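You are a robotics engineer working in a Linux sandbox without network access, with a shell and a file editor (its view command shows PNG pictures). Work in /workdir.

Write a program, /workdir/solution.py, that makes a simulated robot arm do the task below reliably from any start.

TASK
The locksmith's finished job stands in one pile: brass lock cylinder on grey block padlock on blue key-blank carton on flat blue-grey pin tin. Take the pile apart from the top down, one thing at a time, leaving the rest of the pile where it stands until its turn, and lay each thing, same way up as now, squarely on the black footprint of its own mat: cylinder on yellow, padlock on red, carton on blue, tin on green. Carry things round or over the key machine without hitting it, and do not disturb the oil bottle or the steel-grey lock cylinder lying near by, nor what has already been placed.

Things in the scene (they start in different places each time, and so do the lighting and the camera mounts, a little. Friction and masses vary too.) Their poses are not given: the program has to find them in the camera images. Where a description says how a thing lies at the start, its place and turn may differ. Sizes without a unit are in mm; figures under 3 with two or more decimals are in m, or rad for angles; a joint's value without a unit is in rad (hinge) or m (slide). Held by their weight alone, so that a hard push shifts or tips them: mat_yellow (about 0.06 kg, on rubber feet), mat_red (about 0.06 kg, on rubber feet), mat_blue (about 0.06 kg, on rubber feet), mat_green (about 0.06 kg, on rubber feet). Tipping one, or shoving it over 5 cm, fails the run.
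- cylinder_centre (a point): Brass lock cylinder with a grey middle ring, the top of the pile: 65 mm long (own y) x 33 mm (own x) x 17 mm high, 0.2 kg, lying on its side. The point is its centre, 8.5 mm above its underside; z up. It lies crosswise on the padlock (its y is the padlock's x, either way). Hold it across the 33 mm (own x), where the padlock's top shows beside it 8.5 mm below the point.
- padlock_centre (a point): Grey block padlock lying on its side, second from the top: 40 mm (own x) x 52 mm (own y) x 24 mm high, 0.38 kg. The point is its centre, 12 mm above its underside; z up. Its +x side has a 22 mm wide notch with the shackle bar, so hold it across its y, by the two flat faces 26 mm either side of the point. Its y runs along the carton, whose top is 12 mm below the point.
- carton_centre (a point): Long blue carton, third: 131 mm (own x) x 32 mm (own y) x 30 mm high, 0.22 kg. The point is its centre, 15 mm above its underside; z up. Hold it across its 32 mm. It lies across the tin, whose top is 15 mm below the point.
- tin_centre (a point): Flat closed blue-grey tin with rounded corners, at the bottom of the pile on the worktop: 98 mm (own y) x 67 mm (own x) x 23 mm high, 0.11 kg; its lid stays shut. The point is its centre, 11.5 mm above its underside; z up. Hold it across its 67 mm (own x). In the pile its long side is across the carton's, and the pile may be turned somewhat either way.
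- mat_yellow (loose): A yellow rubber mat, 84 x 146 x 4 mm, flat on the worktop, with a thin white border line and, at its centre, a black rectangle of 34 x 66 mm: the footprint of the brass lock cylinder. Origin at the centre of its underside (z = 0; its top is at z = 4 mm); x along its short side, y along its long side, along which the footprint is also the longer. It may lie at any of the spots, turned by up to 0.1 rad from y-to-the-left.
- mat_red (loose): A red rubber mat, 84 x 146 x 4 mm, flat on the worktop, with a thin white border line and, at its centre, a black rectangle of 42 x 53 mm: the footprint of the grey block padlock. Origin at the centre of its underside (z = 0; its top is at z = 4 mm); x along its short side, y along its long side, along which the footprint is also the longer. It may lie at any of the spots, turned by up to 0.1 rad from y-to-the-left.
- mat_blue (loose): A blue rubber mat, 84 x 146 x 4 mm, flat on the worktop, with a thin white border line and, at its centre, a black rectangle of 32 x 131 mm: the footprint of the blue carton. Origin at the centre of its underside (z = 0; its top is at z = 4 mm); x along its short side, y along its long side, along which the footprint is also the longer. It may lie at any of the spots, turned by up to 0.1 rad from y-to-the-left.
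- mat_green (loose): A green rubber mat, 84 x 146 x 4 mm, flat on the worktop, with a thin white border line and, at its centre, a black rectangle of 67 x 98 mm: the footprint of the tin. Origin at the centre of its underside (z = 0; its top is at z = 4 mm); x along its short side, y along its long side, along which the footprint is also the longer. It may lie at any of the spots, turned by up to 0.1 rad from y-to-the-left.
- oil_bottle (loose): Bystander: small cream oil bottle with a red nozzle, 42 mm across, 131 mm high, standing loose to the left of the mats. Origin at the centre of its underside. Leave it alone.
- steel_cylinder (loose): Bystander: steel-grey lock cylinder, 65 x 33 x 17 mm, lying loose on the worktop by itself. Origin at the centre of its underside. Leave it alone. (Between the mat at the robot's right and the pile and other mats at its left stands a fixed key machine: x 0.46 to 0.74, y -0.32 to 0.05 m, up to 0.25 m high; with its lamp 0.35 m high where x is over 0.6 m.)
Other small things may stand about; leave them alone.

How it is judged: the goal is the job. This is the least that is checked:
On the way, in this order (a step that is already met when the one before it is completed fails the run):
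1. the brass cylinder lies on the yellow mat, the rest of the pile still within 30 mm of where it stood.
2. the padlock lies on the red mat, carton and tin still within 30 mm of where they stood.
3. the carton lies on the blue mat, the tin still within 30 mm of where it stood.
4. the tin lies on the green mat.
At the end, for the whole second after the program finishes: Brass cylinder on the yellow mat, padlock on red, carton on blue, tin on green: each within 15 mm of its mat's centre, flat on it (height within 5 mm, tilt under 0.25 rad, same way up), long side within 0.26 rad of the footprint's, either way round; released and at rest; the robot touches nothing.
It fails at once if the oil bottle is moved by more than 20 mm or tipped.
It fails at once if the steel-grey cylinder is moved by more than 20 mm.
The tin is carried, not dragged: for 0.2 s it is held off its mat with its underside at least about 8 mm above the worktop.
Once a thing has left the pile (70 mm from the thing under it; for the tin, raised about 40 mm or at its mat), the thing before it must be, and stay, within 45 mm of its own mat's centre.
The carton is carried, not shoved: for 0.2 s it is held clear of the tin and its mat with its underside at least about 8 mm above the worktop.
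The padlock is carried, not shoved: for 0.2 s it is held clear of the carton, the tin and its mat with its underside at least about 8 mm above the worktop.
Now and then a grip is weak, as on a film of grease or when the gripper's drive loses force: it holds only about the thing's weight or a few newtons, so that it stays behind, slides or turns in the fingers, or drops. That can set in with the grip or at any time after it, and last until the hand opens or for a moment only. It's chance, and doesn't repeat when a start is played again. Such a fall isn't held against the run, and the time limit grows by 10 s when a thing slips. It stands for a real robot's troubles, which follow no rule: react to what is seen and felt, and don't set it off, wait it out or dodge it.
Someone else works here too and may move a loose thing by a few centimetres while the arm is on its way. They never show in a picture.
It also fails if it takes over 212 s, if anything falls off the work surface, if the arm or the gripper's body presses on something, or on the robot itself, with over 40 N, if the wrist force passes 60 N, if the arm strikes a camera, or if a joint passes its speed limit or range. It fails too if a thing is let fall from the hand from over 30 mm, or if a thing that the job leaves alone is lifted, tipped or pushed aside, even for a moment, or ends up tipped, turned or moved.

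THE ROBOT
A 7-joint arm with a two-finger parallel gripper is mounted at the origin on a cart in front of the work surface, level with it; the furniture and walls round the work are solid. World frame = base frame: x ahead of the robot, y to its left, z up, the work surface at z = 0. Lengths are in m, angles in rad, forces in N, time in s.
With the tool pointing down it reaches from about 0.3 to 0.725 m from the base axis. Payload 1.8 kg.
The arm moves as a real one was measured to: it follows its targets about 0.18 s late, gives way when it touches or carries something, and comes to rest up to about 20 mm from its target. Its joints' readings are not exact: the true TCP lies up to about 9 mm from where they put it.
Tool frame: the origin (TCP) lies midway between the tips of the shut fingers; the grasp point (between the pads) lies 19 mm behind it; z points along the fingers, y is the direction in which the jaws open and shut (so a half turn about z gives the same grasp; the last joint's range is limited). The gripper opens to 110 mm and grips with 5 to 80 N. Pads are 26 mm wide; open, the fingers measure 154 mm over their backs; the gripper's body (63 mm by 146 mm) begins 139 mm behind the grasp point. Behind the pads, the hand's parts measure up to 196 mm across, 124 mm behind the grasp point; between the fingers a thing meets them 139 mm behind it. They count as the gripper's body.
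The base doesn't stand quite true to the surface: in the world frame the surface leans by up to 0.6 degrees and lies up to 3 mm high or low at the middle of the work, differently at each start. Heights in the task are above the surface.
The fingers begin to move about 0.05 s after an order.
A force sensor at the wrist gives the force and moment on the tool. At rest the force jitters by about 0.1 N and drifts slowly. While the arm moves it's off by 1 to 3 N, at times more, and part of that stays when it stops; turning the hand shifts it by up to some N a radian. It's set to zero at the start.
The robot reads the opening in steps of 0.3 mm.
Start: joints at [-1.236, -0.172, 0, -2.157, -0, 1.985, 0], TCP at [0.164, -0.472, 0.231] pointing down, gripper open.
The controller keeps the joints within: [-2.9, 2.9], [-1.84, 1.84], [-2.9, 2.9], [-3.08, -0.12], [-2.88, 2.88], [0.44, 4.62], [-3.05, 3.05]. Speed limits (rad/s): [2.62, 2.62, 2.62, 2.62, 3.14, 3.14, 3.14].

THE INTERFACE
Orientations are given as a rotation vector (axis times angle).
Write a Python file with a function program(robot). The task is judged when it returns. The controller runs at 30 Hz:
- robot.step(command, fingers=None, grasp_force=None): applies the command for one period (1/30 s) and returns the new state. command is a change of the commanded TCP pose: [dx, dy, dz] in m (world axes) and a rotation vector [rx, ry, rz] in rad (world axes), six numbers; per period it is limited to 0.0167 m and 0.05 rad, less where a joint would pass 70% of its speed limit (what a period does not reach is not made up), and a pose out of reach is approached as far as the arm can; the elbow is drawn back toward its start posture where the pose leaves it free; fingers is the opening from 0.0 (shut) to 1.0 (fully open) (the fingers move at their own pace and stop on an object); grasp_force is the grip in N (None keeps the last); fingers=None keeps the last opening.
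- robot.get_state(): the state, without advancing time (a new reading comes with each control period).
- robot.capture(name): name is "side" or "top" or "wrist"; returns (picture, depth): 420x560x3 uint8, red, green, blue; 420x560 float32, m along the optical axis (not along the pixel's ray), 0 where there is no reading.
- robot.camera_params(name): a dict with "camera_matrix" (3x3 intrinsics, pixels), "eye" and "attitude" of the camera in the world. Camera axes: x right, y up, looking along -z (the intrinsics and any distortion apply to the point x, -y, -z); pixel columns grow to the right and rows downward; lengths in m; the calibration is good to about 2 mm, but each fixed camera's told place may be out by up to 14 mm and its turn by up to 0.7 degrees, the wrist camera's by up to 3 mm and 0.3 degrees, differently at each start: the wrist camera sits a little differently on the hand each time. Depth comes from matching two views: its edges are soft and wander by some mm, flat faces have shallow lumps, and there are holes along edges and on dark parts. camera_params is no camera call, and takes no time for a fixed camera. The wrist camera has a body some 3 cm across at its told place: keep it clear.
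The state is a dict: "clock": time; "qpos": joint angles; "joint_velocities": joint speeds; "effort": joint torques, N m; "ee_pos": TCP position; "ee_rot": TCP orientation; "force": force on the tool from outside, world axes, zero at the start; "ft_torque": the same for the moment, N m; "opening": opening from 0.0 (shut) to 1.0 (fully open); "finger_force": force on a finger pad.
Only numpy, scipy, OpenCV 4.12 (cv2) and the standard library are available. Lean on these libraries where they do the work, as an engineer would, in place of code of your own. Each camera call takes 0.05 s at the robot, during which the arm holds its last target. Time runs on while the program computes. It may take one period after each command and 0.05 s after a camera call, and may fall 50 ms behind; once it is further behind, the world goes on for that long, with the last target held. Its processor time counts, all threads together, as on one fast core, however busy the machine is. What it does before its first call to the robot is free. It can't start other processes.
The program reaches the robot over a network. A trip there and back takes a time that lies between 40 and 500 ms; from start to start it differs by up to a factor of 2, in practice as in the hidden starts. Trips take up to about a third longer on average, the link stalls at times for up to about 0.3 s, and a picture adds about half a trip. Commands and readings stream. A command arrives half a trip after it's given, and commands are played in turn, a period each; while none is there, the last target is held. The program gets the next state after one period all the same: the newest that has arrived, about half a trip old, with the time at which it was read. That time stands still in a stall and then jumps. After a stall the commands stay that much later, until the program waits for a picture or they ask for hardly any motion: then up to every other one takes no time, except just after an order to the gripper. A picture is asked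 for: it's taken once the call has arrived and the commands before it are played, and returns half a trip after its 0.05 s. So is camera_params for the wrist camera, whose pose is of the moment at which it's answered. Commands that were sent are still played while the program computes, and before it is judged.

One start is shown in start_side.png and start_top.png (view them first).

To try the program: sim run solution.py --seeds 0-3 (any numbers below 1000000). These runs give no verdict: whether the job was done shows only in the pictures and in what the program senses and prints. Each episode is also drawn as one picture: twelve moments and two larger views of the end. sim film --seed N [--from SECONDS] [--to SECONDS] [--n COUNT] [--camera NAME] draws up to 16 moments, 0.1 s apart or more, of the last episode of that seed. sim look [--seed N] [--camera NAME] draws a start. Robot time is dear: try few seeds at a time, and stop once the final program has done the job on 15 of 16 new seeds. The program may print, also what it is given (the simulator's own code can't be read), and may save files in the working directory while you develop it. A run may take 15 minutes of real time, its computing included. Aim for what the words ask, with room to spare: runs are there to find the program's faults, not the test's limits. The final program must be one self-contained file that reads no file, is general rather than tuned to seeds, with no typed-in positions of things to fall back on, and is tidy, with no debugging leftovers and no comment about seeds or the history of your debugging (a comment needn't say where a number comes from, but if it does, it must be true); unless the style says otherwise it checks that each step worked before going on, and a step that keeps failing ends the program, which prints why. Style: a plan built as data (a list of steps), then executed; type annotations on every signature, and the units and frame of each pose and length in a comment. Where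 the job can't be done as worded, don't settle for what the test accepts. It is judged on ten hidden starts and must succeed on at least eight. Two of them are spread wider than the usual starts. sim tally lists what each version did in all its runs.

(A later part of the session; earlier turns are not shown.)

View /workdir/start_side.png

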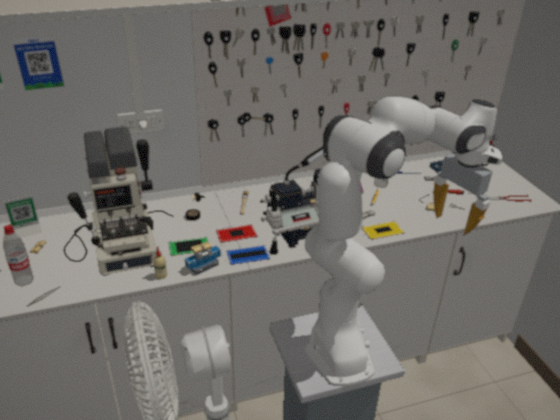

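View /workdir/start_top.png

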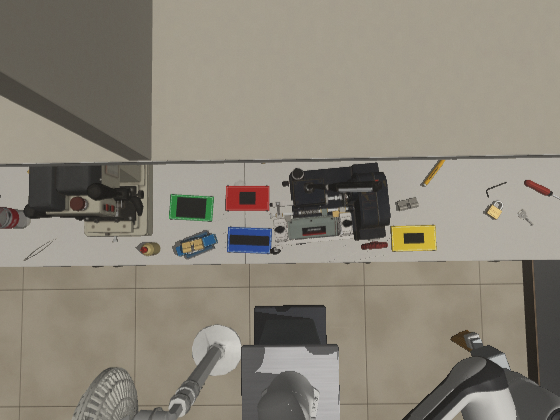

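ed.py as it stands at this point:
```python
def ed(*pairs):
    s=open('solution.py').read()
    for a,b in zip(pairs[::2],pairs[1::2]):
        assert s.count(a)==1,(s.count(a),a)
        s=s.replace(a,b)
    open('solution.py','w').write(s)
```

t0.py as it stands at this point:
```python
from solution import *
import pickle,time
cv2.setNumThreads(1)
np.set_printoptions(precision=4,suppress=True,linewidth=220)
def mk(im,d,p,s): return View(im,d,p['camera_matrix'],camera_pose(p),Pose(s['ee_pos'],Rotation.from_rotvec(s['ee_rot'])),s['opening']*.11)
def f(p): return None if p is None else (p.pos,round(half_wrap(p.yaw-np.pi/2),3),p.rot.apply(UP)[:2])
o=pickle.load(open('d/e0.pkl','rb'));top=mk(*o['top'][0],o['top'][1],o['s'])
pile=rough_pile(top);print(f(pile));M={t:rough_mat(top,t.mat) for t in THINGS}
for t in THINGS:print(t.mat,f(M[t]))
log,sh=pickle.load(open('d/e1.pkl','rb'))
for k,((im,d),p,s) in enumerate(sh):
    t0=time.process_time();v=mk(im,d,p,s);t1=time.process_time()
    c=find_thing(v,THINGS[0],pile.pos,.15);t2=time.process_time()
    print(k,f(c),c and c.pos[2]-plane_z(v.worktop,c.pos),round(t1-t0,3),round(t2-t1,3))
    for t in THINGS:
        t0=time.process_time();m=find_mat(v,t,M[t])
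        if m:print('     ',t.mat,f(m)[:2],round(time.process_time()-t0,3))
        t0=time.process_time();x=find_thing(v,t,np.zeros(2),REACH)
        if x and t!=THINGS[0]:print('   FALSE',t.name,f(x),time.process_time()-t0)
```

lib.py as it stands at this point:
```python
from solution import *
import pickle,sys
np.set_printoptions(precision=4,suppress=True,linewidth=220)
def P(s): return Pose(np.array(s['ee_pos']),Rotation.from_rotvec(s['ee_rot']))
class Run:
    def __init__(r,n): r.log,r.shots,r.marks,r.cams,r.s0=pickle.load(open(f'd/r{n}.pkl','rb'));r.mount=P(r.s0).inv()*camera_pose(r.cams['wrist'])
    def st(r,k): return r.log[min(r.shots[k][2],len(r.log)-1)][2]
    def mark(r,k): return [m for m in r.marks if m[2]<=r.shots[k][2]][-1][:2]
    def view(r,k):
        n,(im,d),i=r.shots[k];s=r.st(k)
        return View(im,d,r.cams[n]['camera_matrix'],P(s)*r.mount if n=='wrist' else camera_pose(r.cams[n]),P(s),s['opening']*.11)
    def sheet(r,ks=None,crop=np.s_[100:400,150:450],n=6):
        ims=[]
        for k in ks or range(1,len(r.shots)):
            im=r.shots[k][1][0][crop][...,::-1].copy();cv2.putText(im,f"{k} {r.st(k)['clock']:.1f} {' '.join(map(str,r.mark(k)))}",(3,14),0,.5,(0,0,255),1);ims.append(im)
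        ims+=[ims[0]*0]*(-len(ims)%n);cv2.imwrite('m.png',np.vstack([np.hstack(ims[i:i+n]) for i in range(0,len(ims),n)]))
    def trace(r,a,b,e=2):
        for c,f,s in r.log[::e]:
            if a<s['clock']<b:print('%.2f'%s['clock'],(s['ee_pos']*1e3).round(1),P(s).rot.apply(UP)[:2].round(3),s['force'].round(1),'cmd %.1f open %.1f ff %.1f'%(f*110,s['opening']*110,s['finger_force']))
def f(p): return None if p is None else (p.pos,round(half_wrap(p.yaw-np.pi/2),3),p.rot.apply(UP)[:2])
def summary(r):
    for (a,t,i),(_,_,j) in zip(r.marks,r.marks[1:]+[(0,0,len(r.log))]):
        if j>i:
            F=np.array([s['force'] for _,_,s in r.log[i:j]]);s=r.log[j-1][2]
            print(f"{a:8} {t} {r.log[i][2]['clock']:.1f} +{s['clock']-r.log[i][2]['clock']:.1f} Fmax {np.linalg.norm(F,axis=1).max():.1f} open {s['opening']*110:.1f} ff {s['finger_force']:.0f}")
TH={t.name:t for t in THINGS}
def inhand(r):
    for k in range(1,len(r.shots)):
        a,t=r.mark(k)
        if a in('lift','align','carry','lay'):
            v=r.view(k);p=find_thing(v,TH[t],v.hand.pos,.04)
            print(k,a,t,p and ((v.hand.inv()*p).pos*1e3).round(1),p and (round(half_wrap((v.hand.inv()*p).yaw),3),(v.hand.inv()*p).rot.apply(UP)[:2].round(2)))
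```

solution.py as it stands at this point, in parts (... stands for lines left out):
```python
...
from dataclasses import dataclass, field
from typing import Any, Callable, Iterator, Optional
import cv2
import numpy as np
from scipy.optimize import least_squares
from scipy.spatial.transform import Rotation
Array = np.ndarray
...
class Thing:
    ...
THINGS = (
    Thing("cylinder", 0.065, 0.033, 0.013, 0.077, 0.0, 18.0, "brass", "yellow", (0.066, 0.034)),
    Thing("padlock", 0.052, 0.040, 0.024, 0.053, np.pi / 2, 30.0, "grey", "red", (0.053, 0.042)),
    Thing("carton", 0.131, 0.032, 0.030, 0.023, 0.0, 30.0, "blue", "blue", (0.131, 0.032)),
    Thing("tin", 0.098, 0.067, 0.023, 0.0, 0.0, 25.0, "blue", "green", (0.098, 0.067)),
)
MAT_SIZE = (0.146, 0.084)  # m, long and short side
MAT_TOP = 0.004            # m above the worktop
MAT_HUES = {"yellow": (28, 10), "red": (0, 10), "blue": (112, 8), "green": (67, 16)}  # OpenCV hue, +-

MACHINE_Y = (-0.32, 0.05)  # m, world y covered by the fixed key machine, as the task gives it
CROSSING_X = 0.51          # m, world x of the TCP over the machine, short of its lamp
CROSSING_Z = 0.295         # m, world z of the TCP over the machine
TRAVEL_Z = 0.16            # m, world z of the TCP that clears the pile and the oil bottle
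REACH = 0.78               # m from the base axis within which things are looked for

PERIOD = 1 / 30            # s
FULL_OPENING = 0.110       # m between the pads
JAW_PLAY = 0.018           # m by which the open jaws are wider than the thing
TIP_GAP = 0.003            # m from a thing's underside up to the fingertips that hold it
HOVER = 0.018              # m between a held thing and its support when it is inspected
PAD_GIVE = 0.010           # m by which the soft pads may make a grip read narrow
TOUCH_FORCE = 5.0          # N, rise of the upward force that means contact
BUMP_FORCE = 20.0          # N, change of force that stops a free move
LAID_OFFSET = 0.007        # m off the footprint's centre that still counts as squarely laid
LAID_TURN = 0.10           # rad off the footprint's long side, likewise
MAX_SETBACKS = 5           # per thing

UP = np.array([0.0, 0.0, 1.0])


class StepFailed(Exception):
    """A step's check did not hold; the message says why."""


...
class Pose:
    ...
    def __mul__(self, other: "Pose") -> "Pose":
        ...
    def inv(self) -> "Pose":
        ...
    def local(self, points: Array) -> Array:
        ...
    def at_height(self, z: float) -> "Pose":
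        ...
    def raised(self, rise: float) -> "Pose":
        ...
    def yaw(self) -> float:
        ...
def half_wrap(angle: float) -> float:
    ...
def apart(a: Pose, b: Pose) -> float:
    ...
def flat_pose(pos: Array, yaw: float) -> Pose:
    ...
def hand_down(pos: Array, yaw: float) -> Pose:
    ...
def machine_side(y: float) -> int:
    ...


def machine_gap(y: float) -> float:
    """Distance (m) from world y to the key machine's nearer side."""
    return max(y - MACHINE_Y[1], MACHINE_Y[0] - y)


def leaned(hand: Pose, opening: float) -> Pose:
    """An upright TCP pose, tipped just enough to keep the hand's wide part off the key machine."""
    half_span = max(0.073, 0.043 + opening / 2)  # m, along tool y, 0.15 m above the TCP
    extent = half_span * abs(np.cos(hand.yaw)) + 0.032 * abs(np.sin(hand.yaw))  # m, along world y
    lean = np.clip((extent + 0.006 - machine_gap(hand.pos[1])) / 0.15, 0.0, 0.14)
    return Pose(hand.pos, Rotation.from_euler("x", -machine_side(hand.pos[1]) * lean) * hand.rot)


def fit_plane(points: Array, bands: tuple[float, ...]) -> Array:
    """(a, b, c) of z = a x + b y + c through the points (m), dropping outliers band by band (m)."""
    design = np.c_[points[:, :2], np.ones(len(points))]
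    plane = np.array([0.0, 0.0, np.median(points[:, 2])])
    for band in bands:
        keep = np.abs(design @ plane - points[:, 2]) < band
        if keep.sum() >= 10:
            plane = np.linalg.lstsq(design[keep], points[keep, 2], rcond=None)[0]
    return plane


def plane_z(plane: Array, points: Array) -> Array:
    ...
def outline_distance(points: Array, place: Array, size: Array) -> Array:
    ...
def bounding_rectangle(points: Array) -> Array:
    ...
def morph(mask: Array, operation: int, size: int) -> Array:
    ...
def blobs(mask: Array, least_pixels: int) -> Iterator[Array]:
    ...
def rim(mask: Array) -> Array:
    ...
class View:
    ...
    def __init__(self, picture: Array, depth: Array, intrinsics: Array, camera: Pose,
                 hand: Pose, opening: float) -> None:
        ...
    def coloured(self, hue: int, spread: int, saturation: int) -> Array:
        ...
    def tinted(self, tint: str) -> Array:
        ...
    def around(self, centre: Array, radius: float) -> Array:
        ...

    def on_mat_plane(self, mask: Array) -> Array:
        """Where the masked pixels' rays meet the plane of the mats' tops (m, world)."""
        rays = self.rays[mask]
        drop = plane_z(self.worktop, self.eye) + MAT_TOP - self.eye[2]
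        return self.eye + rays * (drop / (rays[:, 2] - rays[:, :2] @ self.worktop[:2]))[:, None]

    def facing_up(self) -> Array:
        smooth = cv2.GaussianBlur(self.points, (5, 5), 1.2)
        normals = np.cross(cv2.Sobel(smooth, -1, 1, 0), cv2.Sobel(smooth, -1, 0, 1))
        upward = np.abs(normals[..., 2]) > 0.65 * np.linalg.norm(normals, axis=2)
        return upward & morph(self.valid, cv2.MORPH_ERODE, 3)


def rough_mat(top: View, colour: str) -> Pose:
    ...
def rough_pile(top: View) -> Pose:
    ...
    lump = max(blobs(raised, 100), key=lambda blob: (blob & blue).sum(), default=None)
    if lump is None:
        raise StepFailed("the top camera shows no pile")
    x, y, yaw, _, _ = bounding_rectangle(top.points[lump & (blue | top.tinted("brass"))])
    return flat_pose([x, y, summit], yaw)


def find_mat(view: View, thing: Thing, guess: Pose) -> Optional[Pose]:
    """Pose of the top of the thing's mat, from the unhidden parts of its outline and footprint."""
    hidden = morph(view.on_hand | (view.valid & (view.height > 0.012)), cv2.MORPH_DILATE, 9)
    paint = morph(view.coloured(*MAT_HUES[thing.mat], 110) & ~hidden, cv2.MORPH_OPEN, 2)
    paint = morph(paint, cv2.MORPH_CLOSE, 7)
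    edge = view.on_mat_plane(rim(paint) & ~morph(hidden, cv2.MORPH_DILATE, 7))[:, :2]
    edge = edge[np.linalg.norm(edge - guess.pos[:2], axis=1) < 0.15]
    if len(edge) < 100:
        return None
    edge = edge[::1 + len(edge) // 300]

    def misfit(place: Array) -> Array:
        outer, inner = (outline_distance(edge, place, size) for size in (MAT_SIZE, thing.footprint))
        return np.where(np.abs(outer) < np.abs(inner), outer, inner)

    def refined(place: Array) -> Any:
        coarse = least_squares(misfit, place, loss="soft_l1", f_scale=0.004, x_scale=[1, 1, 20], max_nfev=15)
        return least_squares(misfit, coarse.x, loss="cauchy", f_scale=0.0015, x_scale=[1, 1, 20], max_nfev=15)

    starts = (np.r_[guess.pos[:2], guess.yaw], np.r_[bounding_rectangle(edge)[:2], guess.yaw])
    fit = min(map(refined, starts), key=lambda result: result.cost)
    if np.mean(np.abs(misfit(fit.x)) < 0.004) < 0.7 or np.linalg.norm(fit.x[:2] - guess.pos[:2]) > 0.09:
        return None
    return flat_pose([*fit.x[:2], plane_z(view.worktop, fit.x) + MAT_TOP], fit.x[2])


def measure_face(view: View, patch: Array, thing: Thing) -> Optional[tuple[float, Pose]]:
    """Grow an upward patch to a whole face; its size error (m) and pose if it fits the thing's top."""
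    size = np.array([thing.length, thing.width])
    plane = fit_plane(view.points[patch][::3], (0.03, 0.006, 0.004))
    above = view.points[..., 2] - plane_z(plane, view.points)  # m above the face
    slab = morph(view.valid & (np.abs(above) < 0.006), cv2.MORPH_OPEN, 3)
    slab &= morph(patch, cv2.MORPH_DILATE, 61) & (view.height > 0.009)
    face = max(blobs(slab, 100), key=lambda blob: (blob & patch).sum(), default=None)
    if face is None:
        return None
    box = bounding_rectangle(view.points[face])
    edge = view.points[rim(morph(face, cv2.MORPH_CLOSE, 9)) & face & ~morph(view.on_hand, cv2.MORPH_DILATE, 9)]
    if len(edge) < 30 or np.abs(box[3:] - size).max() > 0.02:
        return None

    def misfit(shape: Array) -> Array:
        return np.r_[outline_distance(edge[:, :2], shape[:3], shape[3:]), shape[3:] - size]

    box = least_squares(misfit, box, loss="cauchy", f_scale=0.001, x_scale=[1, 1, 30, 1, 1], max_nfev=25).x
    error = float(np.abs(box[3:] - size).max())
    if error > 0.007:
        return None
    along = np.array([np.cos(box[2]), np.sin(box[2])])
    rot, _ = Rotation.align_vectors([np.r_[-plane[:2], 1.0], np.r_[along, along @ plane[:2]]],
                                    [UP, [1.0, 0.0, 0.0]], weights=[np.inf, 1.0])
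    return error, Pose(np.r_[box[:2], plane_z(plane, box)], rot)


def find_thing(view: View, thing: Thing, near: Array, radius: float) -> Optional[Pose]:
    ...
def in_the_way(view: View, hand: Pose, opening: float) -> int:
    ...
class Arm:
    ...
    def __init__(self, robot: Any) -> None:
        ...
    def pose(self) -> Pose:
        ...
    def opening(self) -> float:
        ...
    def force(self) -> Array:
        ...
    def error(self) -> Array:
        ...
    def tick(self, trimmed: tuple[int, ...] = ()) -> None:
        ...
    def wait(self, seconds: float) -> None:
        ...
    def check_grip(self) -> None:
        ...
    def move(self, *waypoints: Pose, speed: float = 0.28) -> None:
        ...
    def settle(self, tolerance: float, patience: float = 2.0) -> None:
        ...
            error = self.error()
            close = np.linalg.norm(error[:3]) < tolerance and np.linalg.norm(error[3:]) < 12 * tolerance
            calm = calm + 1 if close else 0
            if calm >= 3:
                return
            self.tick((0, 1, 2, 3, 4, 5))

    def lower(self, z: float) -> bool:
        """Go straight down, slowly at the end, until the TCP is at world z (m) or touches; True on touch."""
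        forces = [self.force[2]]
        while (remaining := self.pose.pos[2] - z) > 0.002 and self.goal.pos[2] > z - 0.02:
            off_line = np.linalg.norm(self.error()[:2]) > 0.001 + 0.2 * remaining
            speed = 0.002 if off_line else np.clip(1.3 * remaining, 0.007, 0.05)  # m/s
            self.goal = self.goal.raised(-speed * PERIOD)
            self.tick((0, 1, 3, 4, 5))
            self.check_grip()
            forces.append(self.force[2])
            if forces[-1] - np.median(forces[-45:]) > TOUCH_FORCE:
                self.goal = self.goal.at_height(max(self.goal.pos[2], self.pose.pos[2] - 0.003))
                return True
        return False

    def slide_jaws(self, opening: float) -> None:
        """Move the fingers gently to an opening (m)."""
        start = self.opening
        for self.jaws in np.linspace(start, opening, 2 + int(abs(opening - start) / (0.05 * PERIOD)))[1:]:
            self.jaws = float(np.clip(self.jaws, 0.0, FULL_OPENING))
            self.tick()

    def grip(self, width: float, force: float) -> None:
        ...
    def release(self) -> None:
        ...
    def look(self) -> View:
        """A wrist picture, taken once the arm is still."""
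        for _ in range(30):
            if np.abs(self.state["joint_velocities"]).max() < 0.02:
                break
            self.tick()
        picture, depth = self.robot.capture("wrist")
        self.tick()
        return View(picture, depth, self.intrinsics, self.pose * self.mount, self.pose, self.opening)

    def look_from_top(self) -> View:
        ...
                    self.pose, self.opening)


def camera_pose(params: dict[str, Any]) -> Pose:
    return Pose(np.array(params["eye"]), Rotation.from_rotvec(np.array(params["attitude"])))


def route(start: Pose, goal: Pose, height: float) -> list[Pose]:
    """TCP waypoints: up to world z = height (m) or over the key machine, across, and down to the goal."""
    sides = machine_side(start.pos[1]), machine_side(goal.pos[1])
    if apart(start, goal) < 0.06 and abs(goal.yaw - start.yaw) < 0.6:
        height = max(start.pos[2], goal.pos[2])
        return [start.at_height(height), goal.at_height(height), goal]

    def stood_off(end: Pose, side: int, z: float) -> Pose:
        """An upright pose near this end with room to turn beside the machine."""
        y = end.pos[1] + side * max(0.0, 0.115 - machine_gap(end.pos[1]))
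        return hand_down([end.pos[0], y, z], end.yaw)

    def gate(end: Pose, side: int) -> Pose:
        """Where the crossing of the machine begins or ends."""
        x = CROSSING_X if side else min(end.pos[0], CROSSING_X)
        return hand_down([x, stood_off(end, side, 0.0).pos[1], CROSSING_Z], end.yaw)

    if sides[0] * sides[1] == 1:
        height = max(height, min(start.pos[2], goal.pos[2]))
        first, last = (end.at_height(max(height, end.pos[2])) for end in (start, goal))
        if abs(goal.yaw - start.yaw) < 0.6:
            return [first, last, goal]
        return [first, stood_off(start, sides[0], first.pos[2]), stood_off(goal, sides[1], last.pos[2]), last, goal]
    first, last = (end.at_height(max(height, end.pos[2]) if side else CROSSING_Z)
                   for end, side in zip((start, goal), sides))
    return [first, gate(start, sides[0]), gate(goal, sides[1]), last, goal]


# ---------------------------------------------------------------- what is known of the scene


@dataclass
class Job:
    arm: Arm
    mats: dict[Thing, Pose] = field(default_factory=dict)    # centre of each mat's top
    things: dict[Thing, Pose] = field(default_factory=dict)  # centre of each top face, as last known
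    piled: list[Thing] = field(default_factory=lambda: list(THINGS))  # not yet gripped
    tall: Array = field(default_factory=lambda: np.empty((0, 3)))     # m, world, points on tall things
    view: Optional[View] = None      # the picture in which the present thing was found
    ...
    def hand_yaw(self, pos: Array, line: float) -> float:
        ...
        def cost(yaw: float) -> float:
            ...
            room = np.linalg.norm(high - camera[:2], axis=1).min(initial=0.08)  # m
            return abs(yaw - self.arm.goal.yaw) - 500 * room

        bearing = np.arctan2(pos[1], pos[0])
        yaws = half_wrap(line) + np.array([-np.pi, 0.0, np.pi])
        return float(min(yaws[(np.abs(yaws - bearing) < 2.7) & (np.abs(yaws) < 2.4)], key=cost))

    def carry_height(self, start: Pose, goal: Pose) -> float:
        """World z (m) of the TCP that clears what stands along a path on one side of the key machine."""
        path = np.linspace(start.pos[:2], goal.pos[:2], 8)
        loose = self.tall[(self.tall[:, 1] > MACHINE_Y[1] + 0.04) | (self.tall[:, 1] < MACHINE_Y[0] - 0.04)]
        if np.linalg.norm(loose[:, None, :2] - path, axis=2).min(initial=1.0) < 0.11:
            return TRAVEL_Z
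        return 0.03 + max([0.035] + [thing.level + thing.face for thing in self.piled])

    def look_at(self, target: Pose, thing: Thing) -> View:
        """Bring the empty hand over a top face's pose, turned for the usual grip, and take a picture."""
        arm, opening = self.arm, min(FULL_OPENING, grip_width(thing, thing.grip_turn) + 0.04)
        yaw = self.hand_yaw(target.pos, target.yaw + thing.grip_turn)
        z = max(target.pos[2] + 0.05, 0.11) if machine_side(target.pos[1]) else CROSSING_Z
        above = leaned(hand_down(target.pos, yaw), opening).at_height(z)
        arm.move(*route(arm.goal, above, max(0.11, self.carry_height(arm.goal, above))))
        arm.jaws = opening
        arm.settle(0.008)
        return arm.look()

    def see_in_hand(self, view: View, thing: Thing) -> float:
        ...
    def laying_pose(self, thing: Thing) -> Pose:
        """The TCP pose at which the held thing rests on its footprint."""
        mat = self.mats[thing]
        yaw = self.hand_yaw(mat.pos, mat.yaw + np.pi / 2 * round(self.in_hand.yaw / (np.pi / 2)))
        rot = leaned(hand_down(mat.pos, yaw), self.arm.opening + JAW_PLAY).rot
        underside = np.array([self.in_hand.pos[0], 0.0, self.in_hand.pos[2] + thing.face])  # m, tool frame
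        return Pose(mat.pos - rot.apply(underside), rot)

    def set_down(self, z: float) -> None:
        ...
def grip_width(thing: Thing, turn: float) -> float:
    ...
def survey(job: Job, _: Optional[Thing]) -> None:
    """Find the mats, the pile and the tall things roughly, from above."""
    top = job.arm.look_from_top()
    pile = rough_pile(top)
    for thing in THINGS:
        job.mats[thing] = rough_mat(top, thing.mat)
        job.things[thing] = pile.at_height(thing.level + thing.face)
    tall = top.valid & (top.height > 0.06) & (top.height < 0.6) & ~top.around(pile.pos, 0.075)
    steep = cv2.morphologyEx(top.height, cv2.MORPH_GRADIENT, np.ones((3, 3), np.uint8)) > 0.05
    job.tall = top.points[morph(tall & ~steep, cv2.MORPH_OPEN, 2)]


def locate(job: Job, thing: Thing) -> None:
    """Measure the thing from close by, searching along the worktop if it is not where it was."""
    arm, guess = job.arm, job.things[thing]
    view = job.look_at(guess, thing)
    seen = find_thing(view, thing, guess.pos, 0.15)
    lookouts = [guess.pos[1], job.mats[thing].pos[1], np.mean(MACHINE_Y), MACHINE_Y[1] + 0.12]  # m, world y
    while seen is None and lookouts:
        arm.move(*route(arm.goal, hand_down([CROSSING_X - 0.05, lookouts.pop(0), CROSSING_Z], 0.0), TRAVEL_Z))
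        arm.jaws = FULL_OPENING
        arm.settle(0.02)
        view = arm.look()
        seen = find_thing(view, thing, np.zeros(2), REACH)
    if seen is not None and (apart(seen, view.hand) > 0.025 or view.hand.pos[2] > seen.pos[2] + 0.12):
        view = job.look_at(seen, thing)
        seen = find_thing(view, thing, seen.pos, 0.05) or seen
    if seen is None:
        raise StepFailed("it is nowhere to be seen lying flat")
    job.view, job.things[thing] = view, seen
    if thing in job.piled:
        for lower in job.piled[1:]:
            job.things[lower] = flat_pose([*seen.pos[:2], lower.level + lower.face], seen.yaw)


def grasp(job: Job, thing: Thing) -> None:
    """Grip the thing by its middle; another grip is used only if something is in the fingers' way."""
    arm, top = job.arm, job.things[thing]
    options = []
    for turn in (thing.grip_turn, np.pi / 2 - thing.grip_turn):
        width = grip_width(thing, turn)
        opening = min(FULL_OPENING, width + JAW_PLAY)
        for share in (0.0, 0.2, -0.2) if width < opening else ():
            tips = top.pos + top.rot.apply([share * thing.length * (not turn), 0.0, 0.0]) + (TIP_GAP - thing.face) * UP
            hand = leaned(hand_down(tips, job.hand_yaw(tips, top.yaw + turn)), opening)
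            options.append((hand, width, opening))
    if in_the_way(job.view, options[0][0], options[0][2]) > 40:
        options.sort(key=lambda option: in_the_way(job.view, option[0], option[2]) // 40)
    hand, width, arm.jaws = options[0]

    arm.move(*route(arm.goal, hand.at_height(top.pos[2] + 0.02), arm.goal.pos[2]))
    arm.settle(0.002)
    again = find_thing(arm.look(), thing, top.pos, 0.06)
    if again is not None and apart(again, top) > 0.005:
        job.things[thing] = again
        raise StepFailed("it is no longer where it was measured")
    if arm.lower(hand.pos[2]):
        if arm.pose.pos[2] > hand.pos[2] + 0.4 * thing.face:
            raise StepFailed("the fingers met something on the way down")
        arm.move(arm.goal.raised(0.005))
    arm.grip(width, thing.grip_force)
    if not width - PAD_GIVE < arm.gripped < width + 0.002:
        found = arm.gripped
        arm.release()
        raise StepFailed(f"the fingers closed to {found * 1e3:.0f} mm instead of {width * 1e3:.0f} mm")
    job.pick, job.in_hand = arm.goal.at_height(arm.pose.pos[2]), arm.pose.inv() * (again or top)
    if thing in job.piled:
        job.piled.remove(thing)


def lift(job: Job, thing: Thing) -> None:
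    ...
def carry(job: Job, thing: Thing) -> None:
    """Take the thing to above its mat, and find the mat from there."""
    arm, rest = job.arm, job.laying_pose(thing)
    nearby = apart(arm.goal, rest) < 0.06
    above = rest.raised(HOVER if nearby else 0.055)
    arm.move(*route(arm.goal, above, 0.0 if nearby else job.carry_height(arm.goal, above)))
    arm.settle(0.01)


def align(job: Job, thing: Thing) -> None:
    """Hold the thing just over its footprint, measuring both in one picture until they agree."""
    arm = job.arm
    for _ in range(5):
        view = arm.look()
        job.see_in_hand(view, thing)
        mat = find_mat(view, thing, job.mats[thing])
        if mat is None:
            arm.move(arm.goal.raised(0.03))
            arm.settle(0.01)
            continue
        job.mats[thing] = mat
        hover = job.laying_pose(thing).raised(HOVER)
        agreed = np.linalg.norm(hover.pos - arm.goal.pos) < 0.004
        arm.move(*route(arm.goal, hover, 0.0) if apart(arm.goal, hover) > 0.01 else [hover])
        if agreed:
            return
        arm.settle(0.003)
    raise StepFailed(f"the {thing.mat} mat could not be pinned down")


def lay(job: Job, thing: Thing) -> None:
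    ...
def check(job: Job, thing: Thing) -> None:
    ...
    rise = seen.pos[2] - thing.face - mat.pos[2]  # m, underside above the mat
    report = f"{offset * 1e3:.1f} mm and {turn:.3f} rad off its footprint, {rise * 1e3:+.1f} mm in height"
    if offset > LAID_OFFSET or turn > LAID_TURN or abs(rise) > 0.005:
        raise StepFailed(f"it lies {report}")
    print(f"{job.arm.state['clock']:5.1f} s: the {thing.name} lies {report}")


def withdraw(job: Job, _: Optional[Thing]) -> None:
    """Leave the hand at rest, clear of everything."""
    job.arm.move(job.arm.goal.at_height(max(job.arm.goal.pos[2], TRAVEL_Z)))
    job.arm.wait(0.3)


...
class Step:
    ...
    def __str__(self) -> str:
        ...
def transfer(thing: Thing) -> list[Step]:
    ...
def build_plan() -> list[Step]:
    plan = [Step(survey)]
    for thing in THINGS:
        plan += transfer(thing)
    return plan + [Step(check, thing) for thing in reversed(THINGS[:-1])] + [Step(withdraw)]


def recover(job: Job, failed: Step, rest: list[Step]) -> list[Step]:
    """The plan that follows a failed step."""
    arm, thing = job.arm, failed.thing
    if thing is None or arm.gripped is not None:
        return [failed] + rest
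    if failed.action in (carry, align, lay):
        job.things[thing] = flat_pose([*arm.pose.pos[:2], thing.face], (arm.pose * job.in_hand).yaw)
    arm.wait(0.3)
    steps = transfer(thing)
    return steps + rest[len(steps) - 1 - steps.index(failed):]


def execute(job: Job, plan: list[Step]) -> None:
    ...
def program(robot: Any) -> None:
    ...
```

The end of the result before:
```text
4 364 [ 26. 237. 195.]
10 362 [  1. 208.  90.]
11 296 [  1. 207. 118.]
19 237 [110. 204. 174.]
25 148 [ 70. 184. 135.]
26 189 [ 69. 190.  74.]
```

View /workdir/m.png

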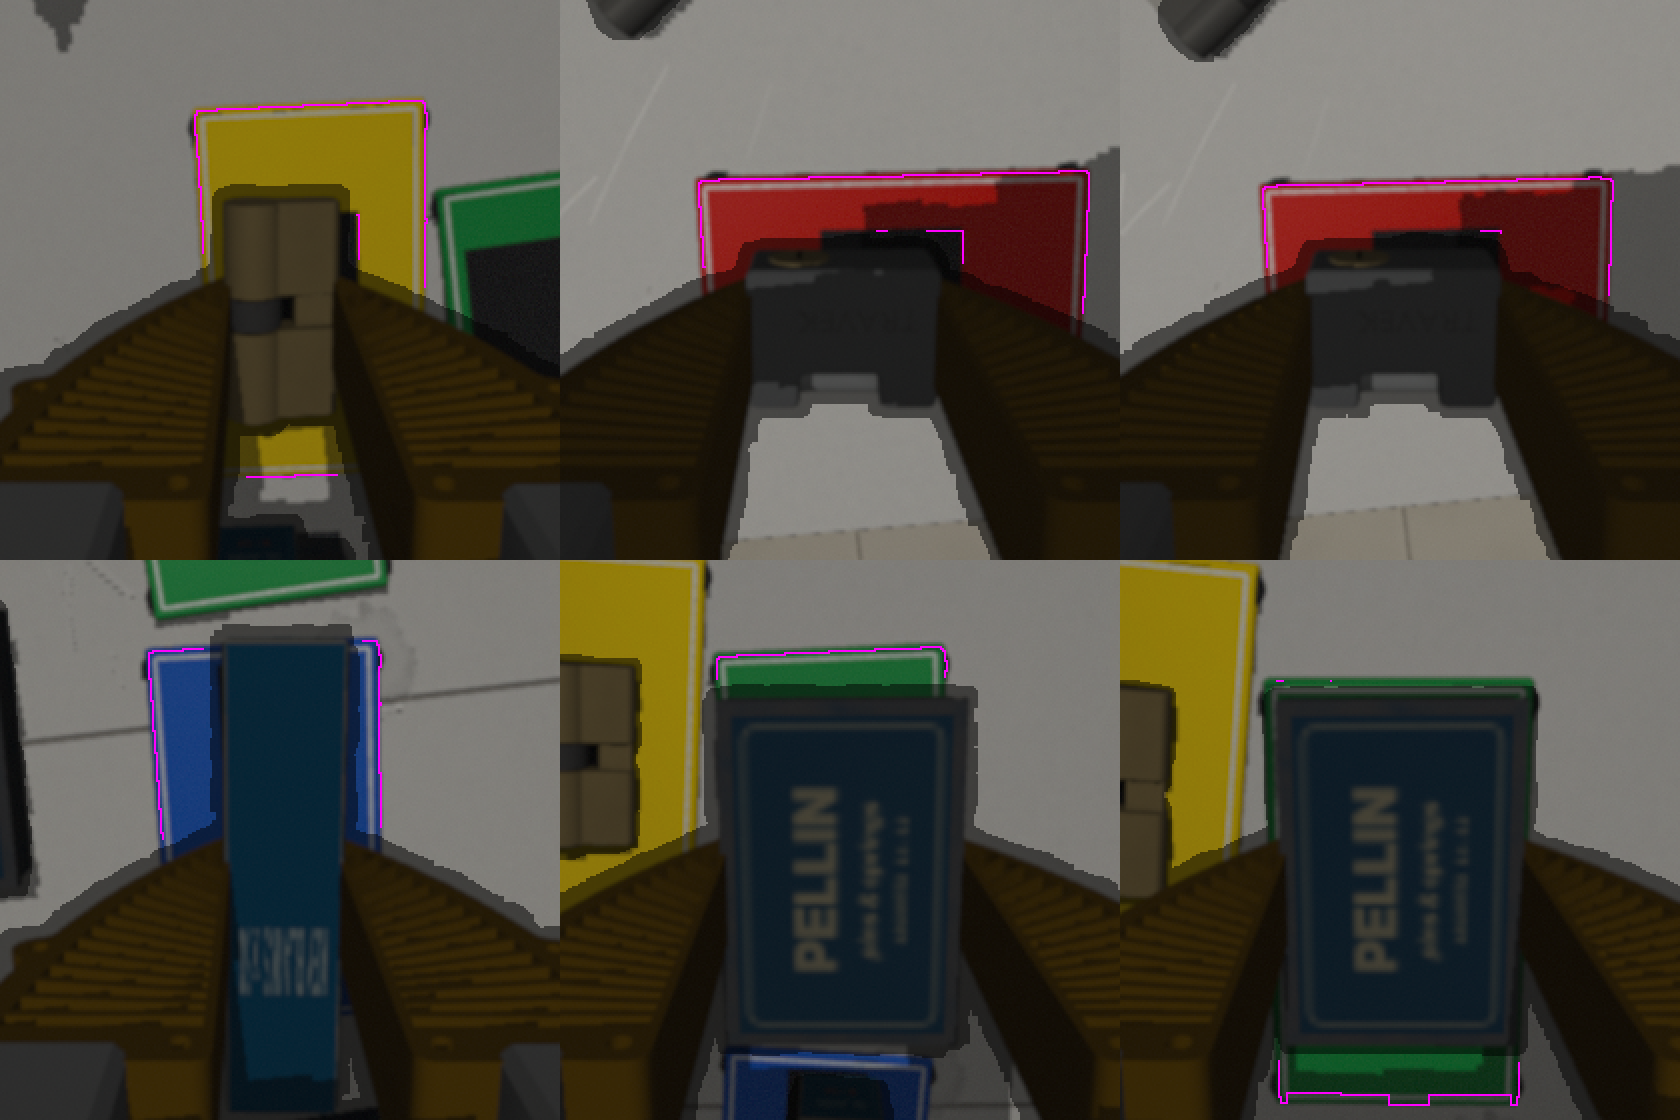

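```bash
cd /workdir; cat >> ed.py <<'E'
def span(a,b,new):
    s=open('solution.py').read();assert s.count(a)==1,a;i=s.index(a);j=s.index(b,i+1)
    open('solution.py','w').write(s[:i]+new+s[j:])
E
python3 - <<'E'
from ed import *
span('def leaned(','def fit_plane','''def hand_hits(points: Array, hand: Pose, opening: float, margin: float) -> int:
    """How many points (m, world) lie within margin (m) of the hand at this TCP pose and opening (m)."""
    x, y, z = hand.local(points).T    # m, tool frame
    beyond = np.abs(y) - opening / 2  # m outside the pads
    fingers = (np.abs(x) < 0.015 + margin) & (z < -0.002) & (beyond > -0.002 - margin)
    fingers &= beyond < np.minimum(0.004 - 0.45 * z, 0.043) + margin
    body = ((z < margin - 0.115) & (beyond < 0.043 + margin)) | ((z < margin - 0.155) & (np.abs(y) < 0.073 + margin))
    camera = (z < margin - 0.2) & (x > 0) & (x < 0.09 + margin) & (np.abs(y) < 0.03 + margin)
    return int(np.sum(fingers | camera | (body & (np.abs(x) < 0.032 + margin))))


''')
span('def find_mat(','def measure_face','''def match_mat(paint: Array, bare: Array, thing: Thing, guess: Pose) -> Array:
    """Mat centre (m, world) near the guess that best covers the painted points and spares the bare ones."""
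    cell = 0.003                        # m
    bins = np.arange(-50, 51) * cell    # m, in the guess's frame
    painted, unpainted = (np.histogram2d(*guess.local(points)[:, :2].T, bins)[0] for points in (paint, bare))
    evidence = np.sign(painted - unpainted)
    offsets = np.moveaxis(np.mgrid[-26:27, -16:17], 0, -1) * cell
    on_mat, on_print = (np.all(np.abs(offsets) < np.array(size) / 2, axis=2) for size in (MAT_SIZE, thing.footprint))
    score = cv2.filter2D(evidence, -1, np.float64(on_mat & ~on_print), borderType=cv2.BORDER_CONSTANT)
    centres = bins[:-1] + cell / 2
    score -= 200 * np.hypot(centres[:, None], centres)
    i, j = np.unravel_index(np.argmax(score), score.shape)
    return guess.pos + guess.rot.apply([centres[i], centres[j], 0.0])


def find_mat(view: View, thing: Thing, guess: Pose) -> Optional[Pose]:
    """Pose of the top of the thing's mat, from the unhidden parts of its outline and footprint."""
    raised = morph(view.valid & (view.height > 0.012), cv2.MORPH_OPEN, 3)
    hidden = morph(view.on_hand | raised, cv2.MORPH_DILATE, 7)
    paint = morph(view.coloured(*MAT_HUES[thing.mat], 90) & ~hidden, cv2.MORPH_CLOSE, 7)
    paint = morph(paint, cv2.MORPH_OPEN, 3)
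    if paint.sum() < 200:
        return None
    sparse = np.zeros_like(paint)
    sparse[::2, ::2] = True
    centre = match_mat(view.on_mat_plane(paint & sparse), view.on_mat_plane(~paint & ~hidden & sparse), thing, guess)
    place = np.r_[centre[:2], guess.yaw]
    edge = view.on_mat_plane(rim(paint) & ~morph(hidden, cv2.MORPH_DILATE, 7))[:, :2]
    edge = edge[outline_distance(edge, place, MAT_SIZE) < 0.025]
    if len(edge) < 80:
        return None

    def misfit(trial: Array) -> Array:
        outer, inner = (outline_distance(edge, trial, size) for size in (MAT_SIZE, thing.footprint))
        return np.where(np.abs(outer) < np.abs(inner), outer, inner)

    for loss, scale in (("soft_l1", 0.003), ("cauchy", 0.0015)):
        fit = least_squares(misfit, place, loss=loss, f_scale=scale, x_scale=[1, 1, 20], max_nfev=15)
        place = fit.x
    fitting = np.abs(fit.fun) < 0.004
    nudges = np.c_[flat_pose(centre, place[2]).rot.as_matrix()[:2, :2].T * 1e-4, np.zeros(2)]
    support = min(np.sum(fitting & (np.abs(misfit(place + nudge) - fit.fun) > 5e-5)) for nudge in nudges)
    if fitting.mean() < 0.6 or support < 10:  # the edges must fix it both lengthwise and crosswise
        return None
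    return flat_pose([*place[:2], plane_z(view.worktop, place) + MAT_TOP], place[2])


''')
ed('''    edge = view.points[rim(morph(face, cv2.MORPH_CLOSE, 9)) & face & ~morph(view.on_hand, cv2.MORPH_DILATE, 9)]
    if len(edge) < 30 or np.abs(box[3:] - size).max() > 0.02:
''','''    hull = cv2.fillConvexPoly(np.zeros(face.shape, np.uint8), cv2.convexHull(cv2.findNonZero(np.uint8(face))), 1)
    edge = view.points[rim(face) & ~morph(hull, cv2.MORPH_ERODE, 7)]
    if face.sum() < 0.78 * hull.sum() or np.abs(box[3:] - size).max() > 0.012:
''',
'''        return View(picture, depth, self.intrinsics, self.pose * self.mount, self.pose, self.opening)''',
'''        gap = self.opening + (0.0 if self.gripped is None else PAD_GIVE / 2)  # m
        return View(picture, depth, self.intrinsics, self.pose * self.mount, self.pose, gap)''',
'TOUCH_FORCE = 5.0 ','TOUCH_FORCE = 4.0 ',
'REACH = 0.78 ','STAND_OFF = 0.105          # m from the machine\'s side at which the hand may rise, sink and turn\nREACH = 0.78 ',
'MAX_SETBACKS = 5           # per thing\n','MAX_SETBACKS = 5           # per thing\nLAST_RECHECK = 170.0       # s, later than this there is no time to lay a thing anew\n')
span('    def lower(','    def slide_jaws','''    def lower(self, z: float) -> bool:
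        """Go straight down, slowly at the end, until the TCP is at world z (m) or touches; True on touch."""
        free, pressing = self.force[2], 0
        while (remaining := self.pose.pos[2] - z) > 0.002 and self.goal.pos[2] > z - 0.015:
            off_line = np.linalg.norm(self.error()[:2]) > 0.001 + 0.12 * remaining
            slow = off_line and self.force[2] - free < 1.5
            speed = 0.002 if slow else np.clip(1.1 * remaining, 0.008, 0.04)  # m/s
            self.goal = self.goal.raised(-speed * PERIOD)
            self.tick((0, 1, 3, 4, 5))
            self.check_grip()
            pressing = pressing + 1 if self.force[2] - free > TOUCH_FORCE else 0
            if pressing >= 2:
                self.goal = self.goal.raised(0.003)
                return True
        return False

''')
span('def route(','# ---------------------------------------------------------------- what is known','''def route(start: Pose, goal: Pose, height: float) -> list[Pose]:
    """TCP waypoints: up to world z = height (m) or over the key machine, across, and down to the goal."""
    if apart(start, goal) < 0.06 and abs(goal.yaw - start.yaw) < 0.6:
        height = max(start.pos[2], goal.pos[2])
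        return [start.at_height(height), goal.at_height(height), goal]
    crossing = machine_side(start.pos[1]) * machine_side(goal.pos[1]) != 1

    def way_out(end: Pose, rise: float) -> list[Pose]:
        """From one end up to the travelling height, keeping out from under the machine's overhangs."""
        x, y, z = end.pos
        side = machine_side(y)
        if side == 0:
            return [end.at_height(CROSSING_Z), hand_down([min(x, CROSSING_X), y, CROSSING_Z], end.yaw)]
        low = max(z, min(z + rise, TRAVEL_Z), 0.05)
        y_clear = y + side * max(0.0, STAND_OFF - machine_gap(y))
        way = [end.at_height(low), hand_down([x, y_clear, low], end.yaw)] if y_clear != y else []
        if not crossing:
            return way + [hand_down([x, y_clear, max(low, height)], end.yaw)]
        if abs(x - CROSSING_X) > 0.01:
            way.append(hand_down([x, y_clear, max(low, height)], end.yaw))
        return way + [hand_down([CROSSING_X, y_clear, CROSSING_Z], end.yaw)]

    return way_out(start, 0.035) + way_out(goal, 0.0)[::-1] + [goal]


''')
ed('''    view: Optional[View] = None ''','''    machine: Array = field(default_factory=lambda: np.empty((0, 3)))  # m, world, the key machine's sides
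    view: Optional[View] = None ''',
'''    def carry_height(''','''    def leaned(self, hand: Pose, opening: float) -> Pose:
        """The TCP pose, tipped just enough to keep the hand, open by opening (m), off the key machine."""
        away = -machine_side(hand.pos[1])
        poses = (Pose(hand.pos, Rotation.from_euler("x", away * lean) * hand.rot) for lean in np.arange(0, 0.31, 0.02))
        return min(poses, key=lambda pose: hand_hits(self.machine, pose, opening, 0.01) // 4)

    def carry_height(''',
'leaned(hand_down(target.pos, yaw), opening).at_height(z)','self.leaned(hand_down(target.pos, yaw).at_height(z), opening)',
'hand = leaned(hand_down(tips','hand = job.leaned(hand_down(tips',
'''        rot = leaned(hand_down(mat.pos, yaw), self.arm.opening + JAW_PLAY).rot
        underside = np.array([self.in_hand.pos[0], 0.0, self.in_hand.pos[2] + thing.face])  # m, tool frame
''','''        normal = self.in_hand.rot.apply(UP) * [1.0, 0.0, 1.0]  # tool frame; the pads allow no roll
        normal /= np.linalg.norm(normal)
        pitch = Rotation.from_euler("y", np.clip(np.arcsin(normal[0]), -0.3, 0.3) * (abs(normal[0]) > 0.06))
        hand = Pose(mat.pos, hand_down(mat.pos, yaw).rot * pitch)
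        rot = self.leaned(hand, self.arm.opening + JAW_PLAY).rot
        underside = self.in_hand.pos - thing.face * normal  # m, tool frame
''',
'''def locate(''','''def scout(job: Job, _: Optional[Thing]) -> None:
    """Look down from each side of the key machine, to measure its sides and the mats beside it."""
    arm = job.arm
    for y in (MACHINE_Y[0] - STAND_OFF, MACHINE_Y[1] + STAND_OFF):  # m, world
        arm.move(arm.goal.at_height(CROSSING_Z), hand_down([CROSSING_X, y, CROSSING_Z], 0.0))
        arm.wait(0.3)
        view = arm.look()
        for thing in THINGS:
            if machine_side(job.mats[thing].pos[1]) == machine_side(y):
                job.mats[thing] = find_mat(view, thing, job.mats[thing]) or job.mats[thing]
        high = view.points[view.solid(0.02) & (view.height > 0.065)][::3]
        near_side = np.abs(np.abs(high[:, 1] - y) - STAND_OFF - 0.03) < 0.05
        job.machine = np.vstack([job.machine, high[near_side & (np.abs(high[:, 1]) < abs(y))]])


def locate(''',
'''    def facing_up(''','''    def solid(self, jump: float) -> Array:
        """Pixels away from the unreliable depth edges, where the height jumps by more than jump (m)."""
        spread = cv2.morphologyEx(self.height, cv2.MORPH_GRADIENT, np.ones((3, 3), np.uint8))
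        return morph(self.valid, cv2.MORPH_ERODE, 3) & ~morph(self.on_hand, cv2.MORPH_DILATE, 9) & (spread < jump)

    def facing_up(''',
'''    tall = top.valid & (top.height > 0.06) & (top.height < 0.6) & ~top.around(pile.pos, 0.075)
    steep = cv2.morphologyEx(top.height, cv2.MORPH_GRADIENT, np.ones((3, 3), np.uint8)) > 0.05
    job.tall = top.points[morph(tall & ~steep, cv2.MORPH_OPEN, 2)]
''','''    job.tall = top.points[top.solid(0.05) & (top.height > 0.06) & (top.height < 0.6) & ~top.around(pile.pos, 0.08)]
''',
'HOVER if nearby else 0.055','HOVER if nearby else 0.045',
'to above its mat, and find the mat from there.','to above its mat.',
'''            arm.move(arm.goal.raised(0.03))
''','''            aside = arm.goal.pos + [-0.02, 0.03 * machine_side(arm.goal.pos[1]), 0.0]  # m, world
            height = job.carry_height(arm.goal, arm.goal)
            arm.move(arm.goal.at_height(height), Pose(aside, arm.goal.rot).at_height(height))
''',
'''def withdraw(''','''def recheck(job: Job, thing: Thing) -> None:
    """See that a thing laid earlier has not been moved since."""
    if job.arm.state["clock"] < LAST_RECHECK:
        check(job, thing)
    else:
        print(f"No time is left for a second look at the {thing.name}.")


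def withdraw(''',
'[Step(check, thing) for thing in reversed','[Step(recheck, thing) for thing in reversed',
'''    return steps + rest[len(steps) - 1 - steps.index(failed):]''','''    return steps + rest[len(steps) - 1 - steps.index(failed) if failed in steps else 0:]''')
E
python3 -c "
from lib import *
r=Run(90110)
_v=r.view
def view(k):
    n,(im,d),i=r.shots[k];s=r.st(k)
    return View(im,d,r.cams[n]['camera_matrix'],P(s)*r.mount,P(s),s['opening']*.11+.005*(s['finger_force']>8))
top=_v(0);r.view=view;inhand(r)
for k in range(1,33):
  a,t=r.mark(k)
  if a in('align','check'):print(k,a,t,f(find_mat(view(k),TH[t],rough_mat(top,TH[t].mat))))
"; python3 t0.py | grep -E "FALSE|^[0-9]"; sed -i "s/P(s),s\['opening'\]\*.11)/P(s),s['opening']*.11+.005*(s['finger_force']>8))/" lib.py
```

```text
3 lift cylinder [  2.    0.7 -10.6] (-0.01, array([0.01, 0.29]))
4 align cylinder [  1.8   0.7 -10.6] (-0.015, array([0.01, 0.29]))
5 align cylinder [  1.3   1.  -10.5] (-0.004, array([0.01, 0.29]))
9 lift padlock [ -1.5   0.4 -21.5] (1.567, array([-0.01, -0.01]))
10 align padlock [ -1.7   0.4 -21.4] (1.566, array([-0.01, -0.01]))
11 align padlock [ -1.5   0.4 -21.4] (1.566, array([-0.01, -0.01]))
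12 align padlock [ -1.5   0.5 -21.4] (1.561, array([-0.01, -0.01]))
13 align padlock [ -1.9   0.3 -21.4] (-1.567, array([-0.01, -0.01]))
14 align padlock [ -1.8   0.5 -21.4] (1.57, array([-0.01, -0.01]))
18 lift carton [  2.    0.3 -27.7] (0.004, array([ 0.  , -0.01]))
19 align carton [  1.8   0.2 -27.7] (0.002, array([ 0.  , -0.01]))
20 align carton [  1.9   0.2 -27.7] (0.005, array([ 0.  , -0.01]))
24 lift tin [  3.    0.  -20.6] (-0.011, array([ 0.  , -0.02]))
25 align tin [  2.9   0.1 -20.6] (-0.012, array([ 0.  , -0.02]))
26 align tin [  2.9   0.1 -20.6] (-0.01, array([ 0.  , -0.02]))
27 align tin [  2.8   0.  -20.6] (-0.009, array([ 0.  , -0.02]))
28 align tin [  2.8   0.  -20.6] (-0.004, array([ 0.  , -0.02]))
4 align cylinder (array([0.5663, 0.2858, 0.0057]), -0.044, array([0., 0.]))
5 align cylinder (array([0.5651, 0.2858, 0.0054]), -0.026, array([0., 0.]))
6 check cylinder (array([0.5665, 0.2846, 0.0052]), -0.039, array([0., 0.]))
10 align padlock (array([ 0.5224, -0.4668,  0.0008]), -0.049, array([0., 0.]))
11 align padlock (array([ 0.522 , -0.4679,  0.0006]), -0.05, array([0., 0.]))
12 align padlock (array([ 0.5208, -0.4691,  0.0006]), -0.052, array([0., 0.]))
13 align padlock (array([ 0.5224, -0.4651,  0.0004]), -0.044, array([0., 0.]))
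14 align padlock (array([ 0.5227, -0.4655,  0.0011]), -0.046, array([0., 0.]))
15 check padlock (array([ 0.5217, -0.4679,  0.0001]), -0.046, array([0., 0.]))
19 align carton (array([0.6481, 0.088 , 0.0053]), -0.029, array([0., 0.]))
20 align carton (array([0.6465, 0.0892, 0.004 ]), -0.028, array([0., 0.]))
21 check carton (array([0.6471, 0.0863, 0.0045]), -0.034, array([0., 0.]))
25 align tin (array([0.6579, 0.2469, 0.0056]), 0.069, array([0., 0.]))
26 align tin (array([0.6581, 0.2491, 0.0059]), 0.063, array([0., 0.]))
27 align tin (array([0.657 , 0.2476, 0.0053]), 0.074, array([0., 0.]))
28 align tin (array([0.6566, 0.2479, 0.0055]), 0.072, array([0., 0.]))
29 check tin (array([0.66  , 0.2464, 0.0034]), 0.078, array([0., 0.]))
30 check carton (array([0.6477, 0.0867, 0.0043]), -0.029, array([0., 0.]))
31 check padlock (array([ 0.5212, -0.4678,  0.0002]), -0.047, array([0., 0.]))
32 check cylinder (array([0.5645, 0.2889, 0.0049]), -0.041, array([0., 0.]))
0 None None 0.027 0.022
1 None None 0.012 0.014
2 (array([0.5168, 0.1353, 0.0894]), -0.075, array([ 0.3192, -0.0115])) 0.09168765049599167 0.01 0.018
3 (array([0.5272, 0.1344, 0.0909]), -0.071, array([ 0.2978, -0.0102])) 0.0912865569125786 0.01 0.021
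4 (array([0.525 , 0.1369, 0.0913]), -0.077, array([ 0.2876, -0.0106])) 0.09159693067153984 0.01 0.018
5 (array([0.5244, 0.1385, 0.0914]), -0.063, array([ 0.2861, -0.011 ])) 0.09158822957382112 0.01 0.021
6 (array([0.5229, 0.1394, 0.0918]), -0.06, array([ 0.3126, -0.0085])) 0.09158489415240105 0.012 0.018
7 None None 0.01 0.021
8 None None 0.012 0.023
9 (array([0.5257, 0.143 , 0.0924]), -0.055, array([ 0.2887, -0.0095])) 0.0916897643923694 0.01 0.019
10 None None 0.012 0.014
```

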